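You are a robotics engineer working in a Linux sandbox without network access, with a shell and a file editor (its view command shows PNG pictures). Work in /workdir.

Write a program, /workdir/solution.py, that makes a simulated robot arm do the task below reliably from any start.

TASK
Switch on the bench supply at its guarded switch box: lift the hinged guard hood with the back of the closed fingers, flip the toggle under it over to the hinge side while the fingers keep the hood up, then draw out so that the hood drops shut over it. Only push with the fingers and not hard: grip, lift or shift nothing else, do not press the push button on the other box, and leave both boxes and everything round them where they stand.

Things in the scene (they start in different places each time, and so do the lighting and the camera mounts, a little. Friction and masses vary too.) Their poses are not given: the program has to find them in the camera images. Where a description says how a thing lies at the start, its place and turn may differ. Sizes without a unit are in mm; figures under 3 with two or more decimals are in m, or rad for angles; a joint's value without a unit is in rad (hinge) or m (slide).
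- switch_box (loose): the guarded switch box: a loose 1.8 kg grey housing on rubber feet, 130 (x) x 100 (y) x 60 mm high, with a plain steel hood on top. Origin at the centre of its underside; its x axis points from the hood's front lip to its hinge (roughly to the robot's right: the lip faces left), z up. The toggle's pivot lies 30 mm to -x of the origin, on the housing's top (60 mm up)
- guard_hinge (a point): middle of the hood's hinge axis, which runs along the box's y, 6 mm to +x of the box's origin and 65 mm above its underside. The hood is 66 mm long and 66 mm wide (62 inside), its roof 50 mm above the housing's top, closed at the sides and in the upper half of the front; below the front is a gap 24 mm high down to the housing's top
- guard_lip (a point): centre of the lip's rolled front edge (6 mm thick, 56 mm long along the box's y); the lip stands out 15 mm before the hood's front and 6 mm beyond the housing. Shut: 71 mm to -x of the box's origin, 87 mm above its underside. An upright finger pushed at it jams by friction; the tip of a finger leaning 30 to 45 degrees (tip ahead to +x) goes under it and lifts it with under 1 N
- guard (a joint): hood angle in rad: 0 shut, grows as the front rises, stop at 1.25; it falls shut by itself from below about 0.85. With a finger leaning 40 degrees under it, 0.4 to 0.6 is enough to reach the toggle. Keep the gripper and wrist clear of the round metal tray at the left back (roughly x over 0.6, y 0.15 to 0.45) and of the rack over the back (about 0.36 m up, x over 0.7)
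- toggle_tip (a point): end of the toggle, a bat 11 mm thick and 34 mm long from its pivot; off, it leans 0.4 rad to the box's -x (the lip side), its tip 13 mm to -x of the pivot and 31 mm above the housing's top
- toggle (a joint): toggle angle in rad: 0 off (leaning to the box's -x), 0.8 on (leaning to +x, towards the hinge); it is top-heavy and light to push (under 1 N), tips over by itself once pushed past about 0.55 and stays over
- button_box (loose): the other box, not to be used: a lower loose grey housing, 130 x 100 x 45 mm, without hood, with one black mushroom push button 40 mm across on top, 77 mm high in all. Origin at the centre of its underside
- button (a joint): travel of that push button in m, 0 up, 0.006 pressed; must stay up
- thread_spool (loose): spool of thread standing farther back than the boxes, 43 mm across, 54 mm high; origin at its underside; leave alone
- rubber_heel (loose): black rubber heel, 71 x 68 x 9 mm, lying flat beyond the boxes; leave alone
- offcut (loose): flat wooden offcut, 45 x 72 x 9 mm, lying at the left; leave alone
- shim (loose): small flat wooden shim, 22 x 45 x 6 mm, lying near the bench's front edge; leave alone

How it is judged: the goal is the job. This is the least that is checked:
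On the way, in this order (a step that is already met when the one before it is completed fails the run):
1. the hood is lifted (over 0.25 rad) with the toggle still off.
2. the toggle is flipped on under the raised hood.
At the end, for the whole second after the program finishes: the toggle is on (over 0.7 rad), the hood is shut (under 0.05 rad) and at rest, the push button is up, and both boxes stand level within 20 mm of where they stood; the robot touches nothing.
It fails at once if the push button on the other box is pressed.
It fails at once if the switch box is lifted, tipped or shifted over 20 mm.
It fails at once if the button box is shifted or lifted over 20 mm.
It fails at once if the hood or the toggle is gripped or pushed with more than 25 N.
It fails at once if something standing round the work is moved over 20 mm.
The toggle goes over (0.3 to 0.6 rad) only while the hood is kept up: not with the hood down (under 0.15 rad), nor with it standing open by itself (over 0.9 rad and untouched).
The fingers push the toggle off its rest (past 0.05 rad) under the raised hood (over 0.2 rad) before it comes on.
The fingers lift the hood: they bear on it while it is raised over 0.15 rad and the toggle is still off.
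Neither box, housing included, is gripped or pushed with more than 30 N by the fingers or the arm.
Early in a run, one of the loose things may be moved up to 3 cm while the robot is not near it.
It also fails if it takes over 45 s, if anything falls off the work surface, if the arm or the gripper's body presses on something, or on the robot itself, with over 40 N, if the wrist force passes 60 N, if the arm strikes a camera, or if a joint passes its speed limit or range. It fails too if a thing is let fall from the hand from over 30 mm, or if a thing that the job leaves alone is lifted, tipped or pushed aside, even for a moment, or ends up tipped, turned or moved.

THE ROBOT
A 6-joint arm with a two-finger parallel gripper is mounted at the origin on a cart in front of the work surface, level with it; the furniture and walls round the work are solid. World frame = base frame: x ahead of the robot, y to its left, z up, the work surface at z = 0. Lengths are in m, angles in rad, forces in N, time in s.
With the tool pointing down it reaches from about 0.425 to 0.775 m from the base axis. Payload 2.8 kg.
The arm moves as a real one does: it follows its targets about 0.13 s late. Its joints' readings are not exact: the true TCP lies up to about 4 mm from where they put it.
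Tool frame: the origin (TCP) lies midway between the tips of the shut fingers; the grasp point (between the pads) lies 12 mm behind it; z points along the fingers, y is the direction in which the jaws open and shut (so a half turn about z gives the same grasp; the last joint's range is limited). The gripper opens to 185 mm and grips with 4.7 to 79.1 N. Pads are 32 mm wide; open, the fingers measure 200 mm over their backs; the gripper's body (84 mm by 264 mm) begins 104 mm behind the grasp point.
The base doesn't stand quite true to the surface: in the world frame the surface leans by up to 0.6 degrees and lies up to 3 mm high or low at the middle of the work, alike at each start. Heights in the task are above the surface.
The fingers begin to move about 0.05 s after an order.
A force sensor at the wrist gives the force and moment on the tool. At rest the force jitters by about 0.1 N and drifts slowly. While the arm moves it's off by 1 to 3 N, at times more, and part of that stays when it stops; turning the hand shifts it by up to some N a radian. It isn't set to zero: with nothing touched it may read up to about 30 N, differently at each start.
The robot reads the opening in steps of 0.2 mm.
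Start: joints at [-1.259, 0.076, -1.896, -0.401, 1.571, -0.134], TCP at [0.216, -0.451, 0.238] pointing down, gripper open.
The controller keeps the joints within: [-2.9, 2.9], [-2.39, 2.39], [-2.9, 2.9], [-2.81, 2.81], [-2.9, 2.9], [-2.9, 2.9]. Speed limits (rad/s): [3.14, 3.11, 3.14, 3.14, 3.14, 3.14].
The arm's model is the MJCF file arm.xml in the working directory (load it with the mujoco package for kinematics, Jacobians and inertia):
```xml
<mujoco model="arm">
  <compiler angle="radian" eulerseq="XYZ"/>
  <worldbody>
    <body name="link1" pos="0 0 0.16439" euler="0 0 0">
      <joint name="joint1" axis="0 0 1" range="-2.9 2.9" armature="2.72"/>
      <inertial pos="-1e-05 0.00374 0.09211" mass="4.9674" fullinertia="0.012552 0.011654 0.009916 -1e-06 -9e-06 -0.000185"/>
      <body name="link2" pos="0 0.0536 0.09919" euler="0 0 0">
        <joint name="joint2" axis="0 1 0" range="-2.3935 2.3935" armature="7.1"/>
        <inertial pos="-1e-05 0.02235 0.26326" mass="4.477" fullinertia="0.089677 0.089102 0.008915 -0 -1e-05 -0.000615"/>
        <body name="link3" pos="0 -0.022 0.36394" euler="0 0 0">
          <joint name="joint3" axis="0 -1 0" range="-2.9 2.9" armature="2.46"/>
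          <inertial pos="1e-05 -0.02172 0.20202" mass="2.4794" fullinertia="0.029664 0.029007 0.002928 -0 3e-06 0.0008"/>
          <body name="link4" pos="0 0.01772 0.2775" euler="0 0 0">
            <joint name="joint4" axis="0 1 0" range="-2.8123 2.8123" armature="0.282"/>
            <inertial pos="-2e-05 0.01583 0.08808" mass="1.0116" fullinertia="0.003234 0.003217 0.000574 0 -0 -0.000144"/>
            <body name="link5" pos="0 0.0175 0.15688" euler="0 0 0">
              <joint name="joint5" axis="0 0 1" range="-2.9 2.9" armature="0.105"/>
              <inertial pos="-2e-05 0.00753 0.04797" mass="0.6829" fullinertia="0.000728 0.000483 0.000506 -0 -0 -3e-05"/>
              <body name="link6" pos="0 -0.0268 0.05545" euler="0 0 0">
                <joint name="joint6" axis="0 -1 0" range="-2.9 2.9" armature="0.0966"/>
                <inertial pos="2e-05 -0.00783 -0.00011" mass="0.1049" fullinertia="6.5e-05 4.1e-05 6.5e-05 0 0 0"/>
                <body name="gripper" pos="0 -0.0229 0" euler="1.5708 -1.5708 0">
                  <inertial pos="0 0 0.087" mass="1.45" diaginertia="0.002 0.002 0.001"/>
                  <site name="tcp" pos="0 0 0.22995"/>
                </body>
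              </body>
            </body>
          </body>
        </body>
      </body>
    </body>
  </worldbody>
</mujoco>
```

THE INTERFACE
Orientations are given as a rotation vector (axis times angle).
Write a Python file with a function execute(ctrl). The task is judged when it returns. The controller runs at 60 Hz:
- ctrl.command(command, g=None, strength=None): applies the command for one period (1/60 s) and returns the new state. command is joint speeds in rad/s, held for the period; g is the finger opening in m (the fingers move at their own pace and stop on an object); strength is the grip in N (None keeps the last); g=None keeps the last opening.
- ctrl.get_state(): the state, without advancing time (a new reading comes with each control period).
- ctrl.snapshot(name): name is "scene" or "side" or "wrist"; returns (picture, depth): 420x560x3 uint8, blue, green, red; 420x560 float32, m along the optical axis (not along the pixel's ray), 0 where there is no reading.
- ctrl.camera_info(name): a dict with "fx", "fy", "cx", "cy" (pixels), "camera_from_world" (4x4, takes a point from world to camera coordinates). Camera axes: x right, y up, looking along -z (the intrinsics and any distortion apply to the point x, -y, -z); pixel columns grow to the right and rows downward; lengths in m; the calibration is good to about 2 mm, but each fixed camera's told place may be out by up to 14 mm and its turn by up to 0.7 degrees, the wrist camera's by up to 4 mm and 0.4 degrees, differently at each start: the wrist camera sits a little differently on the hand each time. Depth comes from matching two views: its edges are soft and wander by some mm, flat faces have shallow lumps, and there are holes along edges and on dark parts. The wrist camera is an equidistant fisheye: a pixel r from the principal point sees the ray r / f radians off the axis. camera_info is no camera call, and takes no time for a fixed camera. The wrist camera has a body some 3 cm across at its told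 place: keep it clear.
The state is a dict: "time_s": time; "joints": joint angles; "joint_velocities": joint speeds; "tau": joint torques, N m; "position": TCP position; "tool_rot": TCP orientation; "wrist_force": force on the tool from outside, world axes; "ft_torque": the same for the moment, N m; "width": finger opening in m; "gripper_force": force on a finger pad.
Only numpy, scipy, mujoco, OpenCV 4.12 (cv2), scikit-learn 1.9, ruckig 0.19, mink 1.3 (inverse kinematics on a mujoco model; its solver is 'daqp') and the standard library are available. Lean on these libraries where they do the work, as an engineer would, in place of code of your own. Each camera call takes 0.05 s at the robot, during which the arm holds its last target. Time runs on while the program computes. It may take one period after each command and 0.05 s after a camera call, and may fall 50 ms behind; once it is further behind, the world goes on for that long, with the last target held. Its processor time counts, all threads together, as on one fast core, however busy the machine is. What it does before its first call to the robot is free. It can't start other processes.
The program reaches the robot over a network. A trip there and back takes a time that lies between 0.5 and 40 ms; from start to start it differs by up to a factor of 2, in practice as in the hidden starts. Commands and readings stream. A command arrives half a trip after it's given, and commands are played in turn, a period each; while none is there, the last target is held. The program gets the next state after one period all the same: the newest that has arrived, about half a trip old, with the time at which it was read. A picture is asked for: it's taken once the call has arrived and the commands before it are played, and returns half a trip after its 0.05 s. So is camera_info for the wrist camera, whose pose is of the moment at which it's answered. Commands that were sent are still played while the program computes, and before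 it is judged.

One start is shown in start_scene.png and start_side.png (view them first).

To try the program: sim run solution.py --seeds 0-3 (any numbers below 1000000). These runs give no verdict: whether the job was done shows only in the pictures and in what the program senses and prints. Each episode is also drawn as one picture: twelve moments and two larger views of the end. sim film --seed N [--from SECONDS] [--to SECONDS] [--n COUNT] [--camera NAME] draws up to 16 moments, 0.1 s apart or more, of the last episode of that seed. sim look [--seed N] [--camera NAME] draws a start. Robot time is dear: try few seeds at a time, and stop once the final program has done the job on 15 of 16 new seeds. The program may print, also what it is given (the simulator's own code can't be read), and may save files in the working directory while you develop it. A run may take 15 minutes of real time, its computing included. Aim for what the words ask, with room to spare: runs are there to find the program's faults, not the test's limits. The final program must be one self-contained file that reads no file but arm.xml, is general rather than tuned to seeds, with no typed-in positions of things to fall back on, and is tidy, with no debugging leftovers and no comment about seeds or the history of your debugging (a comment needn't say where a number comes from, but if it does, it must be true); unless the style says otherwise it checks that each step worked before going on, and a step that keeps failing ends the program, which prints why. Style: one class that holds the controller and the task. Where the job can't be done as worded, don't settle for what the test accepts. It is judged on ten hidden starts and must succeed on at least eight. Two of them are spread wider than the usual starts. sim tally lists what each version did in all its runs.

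View /workdir/start_scene.png

View /workdir/start_side.png

```bash
cd /workdir; ls -la; cat arm.xml; sim --help; nproc
```

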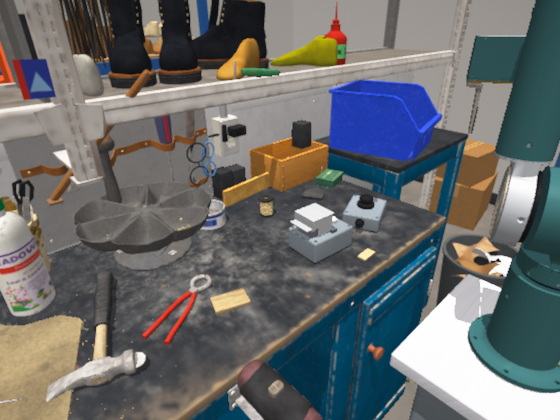

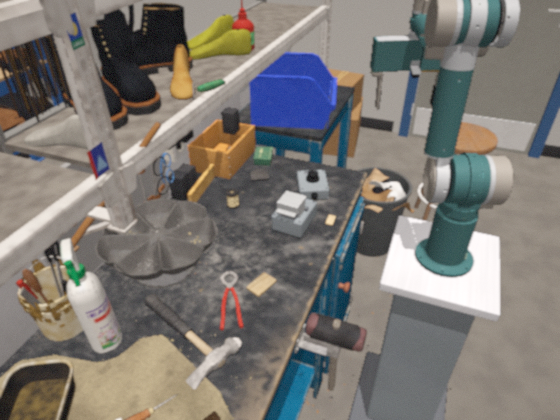

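```text
total 724
drwxr-xr-x  3 agent agent   4096 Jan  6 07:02 .
drwxr-xr-x 23 root  root    4096 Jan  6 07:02 ..
-rw-r--r--  1 agent agent   2077 Jan  1  1970 arm.xml
drwxr-xr-x  2 agent agent   4096 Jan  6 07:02 pics
-rw-r--r--  1 agent agent 333149 Jan  1  1970 start_scene.png
-rw-r--r--  1 agent agent 387272 Jan  1  1970 start_side.png
<mujoco model="arm">
  <compiler angle="radian" eulerseq="XYZ"/>
  <worldbody>
    <body name="link1" pos="0 0 0.16439" euler="0 0 0">
      <joint name="joint1" axis="0 0 1" range="-2.9 2.9" armature="2.72"/>
      <inertial pos="-1e-05 0.00374 0.09211" mass="4.9674" fullinertia="0.012552 0.011654 0.009916 -1e-06 -9e-06 -0.000185"/>
      <body name="link2" pos="0 0.0536 0.09919" euler="0 0 0">
        <joint name="joint2" axis="0 1 0" range="-2.3935 2.3935" armature="7.1"/>
        <inertial pos="-1e-05 0.02235 0.26326" mass="4.477" fullinertia="0.089677 0.089102 0.008915 -0 -1e-05 -0.000615"/>
        <body name="link3" pos="0 -0.022 0.36394" euler="0 0 0">
          <joint name="joint3" axis="0 -1 0" range="-2.9 2.9" armature="2.46"/>
          <inertial pos="1e-05 -0.02172 0.20202" mass="2.4794" fullinertia="0.029664 0.029007 0.002928 -0 3e-06 0.0008"/>
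          <body name="link4" pos="0 0.01772 0.2775" euler="0 0 0">
            <joint name="joint4" axis="0 1 0" range="-2.8123 2.8123" armature="0.282"/>
            <inertial pos="-2e-05 0.01583 0.08808" mass="1.0116" fullinertia="0.003234 0.003217 0.000574 0 -0 -0.000144"/>
            <body name="link5" pos="0 0.0175 0.15688" euler="0 0 0">
              <joint name="joint5" axis="0 0 1" range="-2.9 2.9" armature="0.105"/>
              <inertial pos="-2e-05 0.00753 0.04797" mass="0.6829" fullinertia="0.000728 0.000483 0.000506 -0 -0 -3e-05"/>
              <body name="link6" pos="0 -0.0268 0.05545" euler="0 0 0">
                <joint name="joint6" axis="0 -1 0" range="-2.9 2.9" armature="0.0966"/>
                <inertial pos="2e-05 -0.00783 -0.00011" mass="0.1049" fullinertia="6.5e-05 4.1e-05 6.5e-05 0 0 0"/>
                <body name="gripper" pos="0 -0.0229 0" euler="1.5708 -1.5708 0">
                  <inertial pos="0 0 0.087" mass="1.45" diaginertia="0.002 0.002 0.001"/>
                  <site name="tcp" pos="0 0 0.22995"/>
                </body>
              </body>
            </body>
          </body>
        </body>
      </body>
    </body>
  </worldbody>
</mujoco>usage: sim [-h] {run,look,film,tally} ...

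positional arguments:
  {run,look,film,tally}

options:
  -h, --help            show this help message and exit
4
```

```bash
cd /workdir; sim run --help; sim look --help; sim film --help; mkdir -p dev; cat > dev/cap.py <<'E'
import numpy as np, pickle, time
def execute(ctrl):
    d={'state':ctrl.get_state()}
    for n in ('scene','side','wrist'):
        d[n]=(ctrl.snapshot(n),ctrl.camera_info(n))
        print(n,d[n][1])
    print(d['state'])
    pickle.dump(d,open('/workdir/dev/cap_%d.pkl'%(time.time()*1000%1e8),'wb'))
E
sim run dev/cap.py --seeds 0-3; ls dev pics
```

```text
usage: sim run [-h] [--seeds SEEDS] [--film] program

positional arguments:
  program

options:
  -h, --help     show this help message and exit
  --seeds SEEDS
  --film
usage: sim look [-h] [--seed SEED] [--camera CAMERA]

options:
  -h, --help       show this help message and exit
  --seed SEED
  --camera CAMERA
usage: sim film [-h] [--seed SEED] [--from START] [--to STOP] [--n N]
                [--camera CAMERA]

options:
  -h, --help       show this help message and exit
  --seed SEED
  --from START
  --to STOP
  --n N
  --camera CAMERA
seed 0: ran (1.46 s)
  peaks (forces smoothed over 0.04 s; joint_speed as a share of its limit): {'wrist_N': 0.02, 'joint_speed': 0.0}
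  printed:
    scene {'fx': 358.24435193668546, 'fy': 358.24435193668546, 'cx': 280.91355768220797, 'cy': 210.0301620097678, 'camera_from_world': array([[-0.72436293, -0.68904387, -0.02273502,  0.37636302],
           [ 0.29950191, -0.3442141 ,  0.88984002, -0.20901696],
           [-0.62096453,  0.63775794,  0.45570589, -0.61310738],
           [ 0.        ,  0.        ,  0.        ,  1.        ]])}
    side {'fx': 434.7018539877346, 'fy': 434.7018539877346, 'cx': 273.24512189652245, 'cy': 210.54454725490322, 'camera_from_world': array([[-0.9180049 , -0.39647617, -0.00858182,  0.48018795],
           [ 0.2225264 , -0.53291075,  0.81638725, -0.15259267],
           [-0.32825143,  0.74753781,  0.57744109, -1.23215701],
           [ 0.        ,  0.        ,  0.        ,  1.        ]])}
    wrist {'fx': 325.19226210127806, 'fy': 325.19226210127806, 'cx': 278.08539046439626, 'cy': 212.37754520190813, 'camera_from_world': array([[-9.01976287e-01, -4.31785494e-01, -2.55627265e-04,
             2.44608544e-02],
           [ 4.19569275e-01, -8.76317136e-01, -2.36706358e-01,
            -4.54149847e-01],
           [ 1.01982361e-01, -2.13610775e-01,  9.71581203e-01,
            -5.71896924e-01],
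           [ 0.00000000e+00,  0.00000000e+00,  0.00000000e+00,
             1.00000000e+00]])}
    {'time_s': 0.0, 'joints': array([-1.2590024 ,  0.07675709, -1.89645585, -0.4004726 ,  1.5707999 ,
           -0.13400338]), 'joint_velocities': array([ 0.00055219, -0.00040774, -0.00108472,  0.00019669, -0.00094945,
           -0.00013273]), 'tau': array([ 2.47597979e-02, -2.81793922e+01,  1.80326227e+01, -5.40424476e+00,
           -9.21937620e-04,  1.42437156e-03]), 'position': array([ 0.21545665, -0.4506598 ,  0.23770523]), 'tool_rot': array([-2.65649296e+00,  1.67475142e+00,  2.33789947e-03]), 'wrist_force': array([ 2.82184022,  5.41167112, -9.06378935]), 'ft_torque': array([ 0.17130617, -0.00952669,  0.04845429]), 'gripper_force': 0.0, 'width': 0.18462399999999998}
seed 1: ran (1.46 s)
  peaks (forces smoothed over 0.04 s; joint_speed as a share of its limit): {'wrist_N': 0.02, 'joint_speed': 0.0}
  printed:
    scene {'fx': 358.24435193668546, 'fy': 358.24435193668546, 'cx': 280.91355768220797, 'cy': 210.0301620097678, 'camera_from_world': array([[-0.68916478, -0.72458481, -0.00536267,  0.41879032],
           [ 0.32634304, -0.3169811 ,  0.8905185 , -0.21920712],
           [-0.64695604,  0.61196392,  0.45491542, -0.59663203],
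           [ 0.        ,  0.        ,  0.        ,  1.        ]])}
    side {'fx': 434.7018539877346, 'fy': 434.7018539877346, 'cx': 273.24512189652245, 'cy': 210.54454725490322, 'camera_from_world': array([[-0.92621704, -0.3769725 , -0.00370561,  0.47471009],
           [ 0.21881872, -0.54558726,  0.80898264, -0.15413588],
           [-0.30698594,  0.74848264,  0.58782086, -1.25538354],
           [ 0.        ,  0.        ,  0.        ,  1.        ]])}
    wrist {'fx': 325.19226210127806, 'fy': 325.19226210127806, 'cx': 278.08539046439626, 'cy': 212.37754520190813, 'camera_from_world': array([[-9.01976287e-01, -4.31785494e-01, -2.55627265e-04,
             2.44582919e-02],
           [ 4.19569275e-01, -8.76317136e-01, -2.36706358e-01,
            -4.54148855e-01],
           [ 1.01982361e-01, -2.13610775e-01,  9.71581203e-01,
            -5.71899721e-01],
           [ 0.00000000e+00,  0.00000000e+00,  0.00000000e+00,
             1.00000000e+00]])}
    {'time_s': 0.0, 'joints': array([-1.25900083,  0.07675853, -1.89645804, -0.40047417,  1.57080034,
           -0.13399923]), 'joint_velocities': array([-0.00017724,  0.00010646, -0.00092914,  0.00059179,  0.00108033,
            0.00078764]), 'tau': array([ 2.55338739e-02, -2.81840731e+01,  1.80343894e+01, -5.40371465e+00,
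            3.02258121e-03,  3.32064596e-03]), 'position': array([ 0.21545733, -0.450659  ,  0.23770383]), 'tool_rot': array([-2.65648938e+00,  1.67475396e+00,  2.33994583e-03]), 'wrist_force': array([ 0.80259817, -5.16759266, -2.33744969]), 'ft_torque': array([0.02009314, 0.00696074, 0.00306167]), 'gripper_force': 0.0, 'width': 0.18462399999999998}
seed 2: ran (1.46 s)
  peaks (forces smoothed over 0.04 s; joint_speed as a share of its limit): {'wrist_N': 0.02, 'joint_speed': 0.0}
  printed:
    scene {'fx': 358.24435193668546, 'fy': 358.24435193668546, 'cx': 280.91355768220797, 'cy': 210.0301620097678, 'camera_from_world': array([[-7.00478883e-01, -7.13673117e-01, -1.26147186e-04,
             3.80304209e-01],
           [ 3.30139267e-01, -3.24192422e-01,  8.86514150e-01,
            -2.13766338e-01],
           [-6.32722213e-01,  6.20942796e-01,  4.62701465e-01,
            -6.15897717e-01],
           [ 0.00000000e+00,  0.00000000e+00,  0.00000000e+00,
             1.00000000e+00]])}
    side {'fx': 434.7018539877346, 'fy': 434.7018539877346, 'cx': 273.24512189652245, 'cy': 210.54454725490322, 'camera_from_world': array([[-0.91573483, -0.40084431, -0.02745114,  0.52554234],
           [ 0.21516703, -0.54695778,  0.80903667, -0.1512908 ],
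           [-0.33931236,  0.73495647,  0.58711677, -1.23331031],
           [ 0.        ,  0.        ,  0.        ,  1.        ]])}
    wrist {'fx': 325.19226210127806, 'fy': 325.19226210127806, 'cx': 278.08539046439626, 'cy': 212.37754520190813, 'camera_from_world': array([[-9.01976287e-01, -4.31785494e-01, -2.55627265e-04,
             2.44557552e-02],
           [ 4.19569275e-01, -8.76317136e-01, -2.36706358e-01,
            -4.54145792e-01],
           [ 1.01982361e-01, -2.13610775e-01,  9.71581203e-01,
            -5.71902219e-01],
           [ 0.00000000e+00,  0.00000000e+00,  0.00000000e+00,
             1.00000000e+00]])}
    {'time_s': 0.0, 'joints': array([-1.25899871,  0.07675859, -1.89645703, -0.40047275,  1.57079863,
           -0.13399797]), 'joint_velocities': array([-0.00030878, -0.00055212,  0.00064238,  0.00101627,  0.00056922,
           -0.00090834]), 'tau': array([ 2.47726213e-02, -2.81872196e+01,  1.80324832e+01, -5.40431592e+00,
           -5.98039707e-04, -2.57475056e-03]), 'position': array([ 0.21545783, -0.45065868,  0.23770397]), 'tool_rot': array([-2.65649096e+00,  1.67475337e+00,  2.34222591e-03]), 'wrist_force': array([-0.21108814, -1.96219525, -7.78055811]), 'ft_torque': array([ 0.05552135, -0.11307279,  0.02812695]), 'gripper_force': 0.0, 'width': 0.18462399999999998}
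seed 3: ran (1.46 s)
  peaks (forces smoothed over 0.04 s; joint_speed as a share of its limit): {'wrist_N': 0.02, 'joint_speed': 0.0}
  printed:
    scene {'fx': 358.24435193668546, 'fy': 358.24435193668546, 'cx': 280.91355768220797, 'cy': 210.0301620097678, 'camera_from_world': array([[-0.68438029, -0.72871066,  0.02458443,  0.39625794],
           [ 0.34326858, -0.29227247,  0.89260489, -0.23911172],
           [-0.64326535,  0.61932025,  0.45016899, -0.61227813],
           [ 0.        ,  0.        ,  0.        ,  1.        ]])}
    side {'fx': 434.7018539877346, 'fy': 434.7018539877346, 'cx': 273.24512189652245, 'cy': 210.54454725490322, 'camera_from_world': array([[-0.90013428, -0.4349371 ,  0.0242486 ,  0.49224371],
           [ 0.27172014, -0.51709348,  0.81165417, -0.18065232],
           [-0.34047972,  0.73718657,  0.58363474, -1.24088009],
           [ 0.        ,  0.        ,  0.        ,  1.        ]])}
    wrist {'fx': 325.19226210127806, 'fy': 325.19226210127806, 'cx': 278.08539046439626, 'cy': 212.37754520190813, 'camera_from_world': array([[-9.01976308e-01, -4.31785449e-01, -2.55945263e-04,
             2.44596250e-02],
           [ 4.19569307e-01, -8.76317143e-01, -2.36706276e-01,
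            -4.54147872e-01],
           [ 1.01982037e-01, -2.13610840e-01,  9.71581223e-01,
            -5.71898259e-01],
           [ 0.00000000e+00,  0.00000000e+00,  0.00000000e+00,
             1.00000000e+00]])}
    {'time_s': 0.0, 'joints': array([-1.25900024,  0.0767583 , -1.8964586 , -0.40047293,  1.57080246,
           -0.13400006]), 'joint_velocities': array([-4.82489226e-04,  4.47544039e-04,  8.70420326e-05,  1.22624583e-03,
           -2.78305563e-04, -6.60636578e-04]), 'tau': array([ 2.17850031e-02, -2.81925060e+01,  1.80316790e+01, -5.40031120e+00,
            1.08640603e-03, -5.15360311e-04]), 'position': array([ 0.21545799, -0.45065816,  0.23770342]), 'tool_rot': array([-2.65648835e+00,  1.67475068e+00,  2.33970305e-03]), 'wrist_force': array([2.55691963e+00, 3.99283814e-04, 2.59645183e-01]), 'ft_torque': array([-0.00812678, -0.03215591,  0.02526612]), 'gripper_force': 0.0, 'width': 0.18462399999999998}
4 run
dev:
cap.py
cap_19002197.pkl
cap_19002430.pkl
cap_19002438.pkl
cap_19002525.pkl

pics:
```

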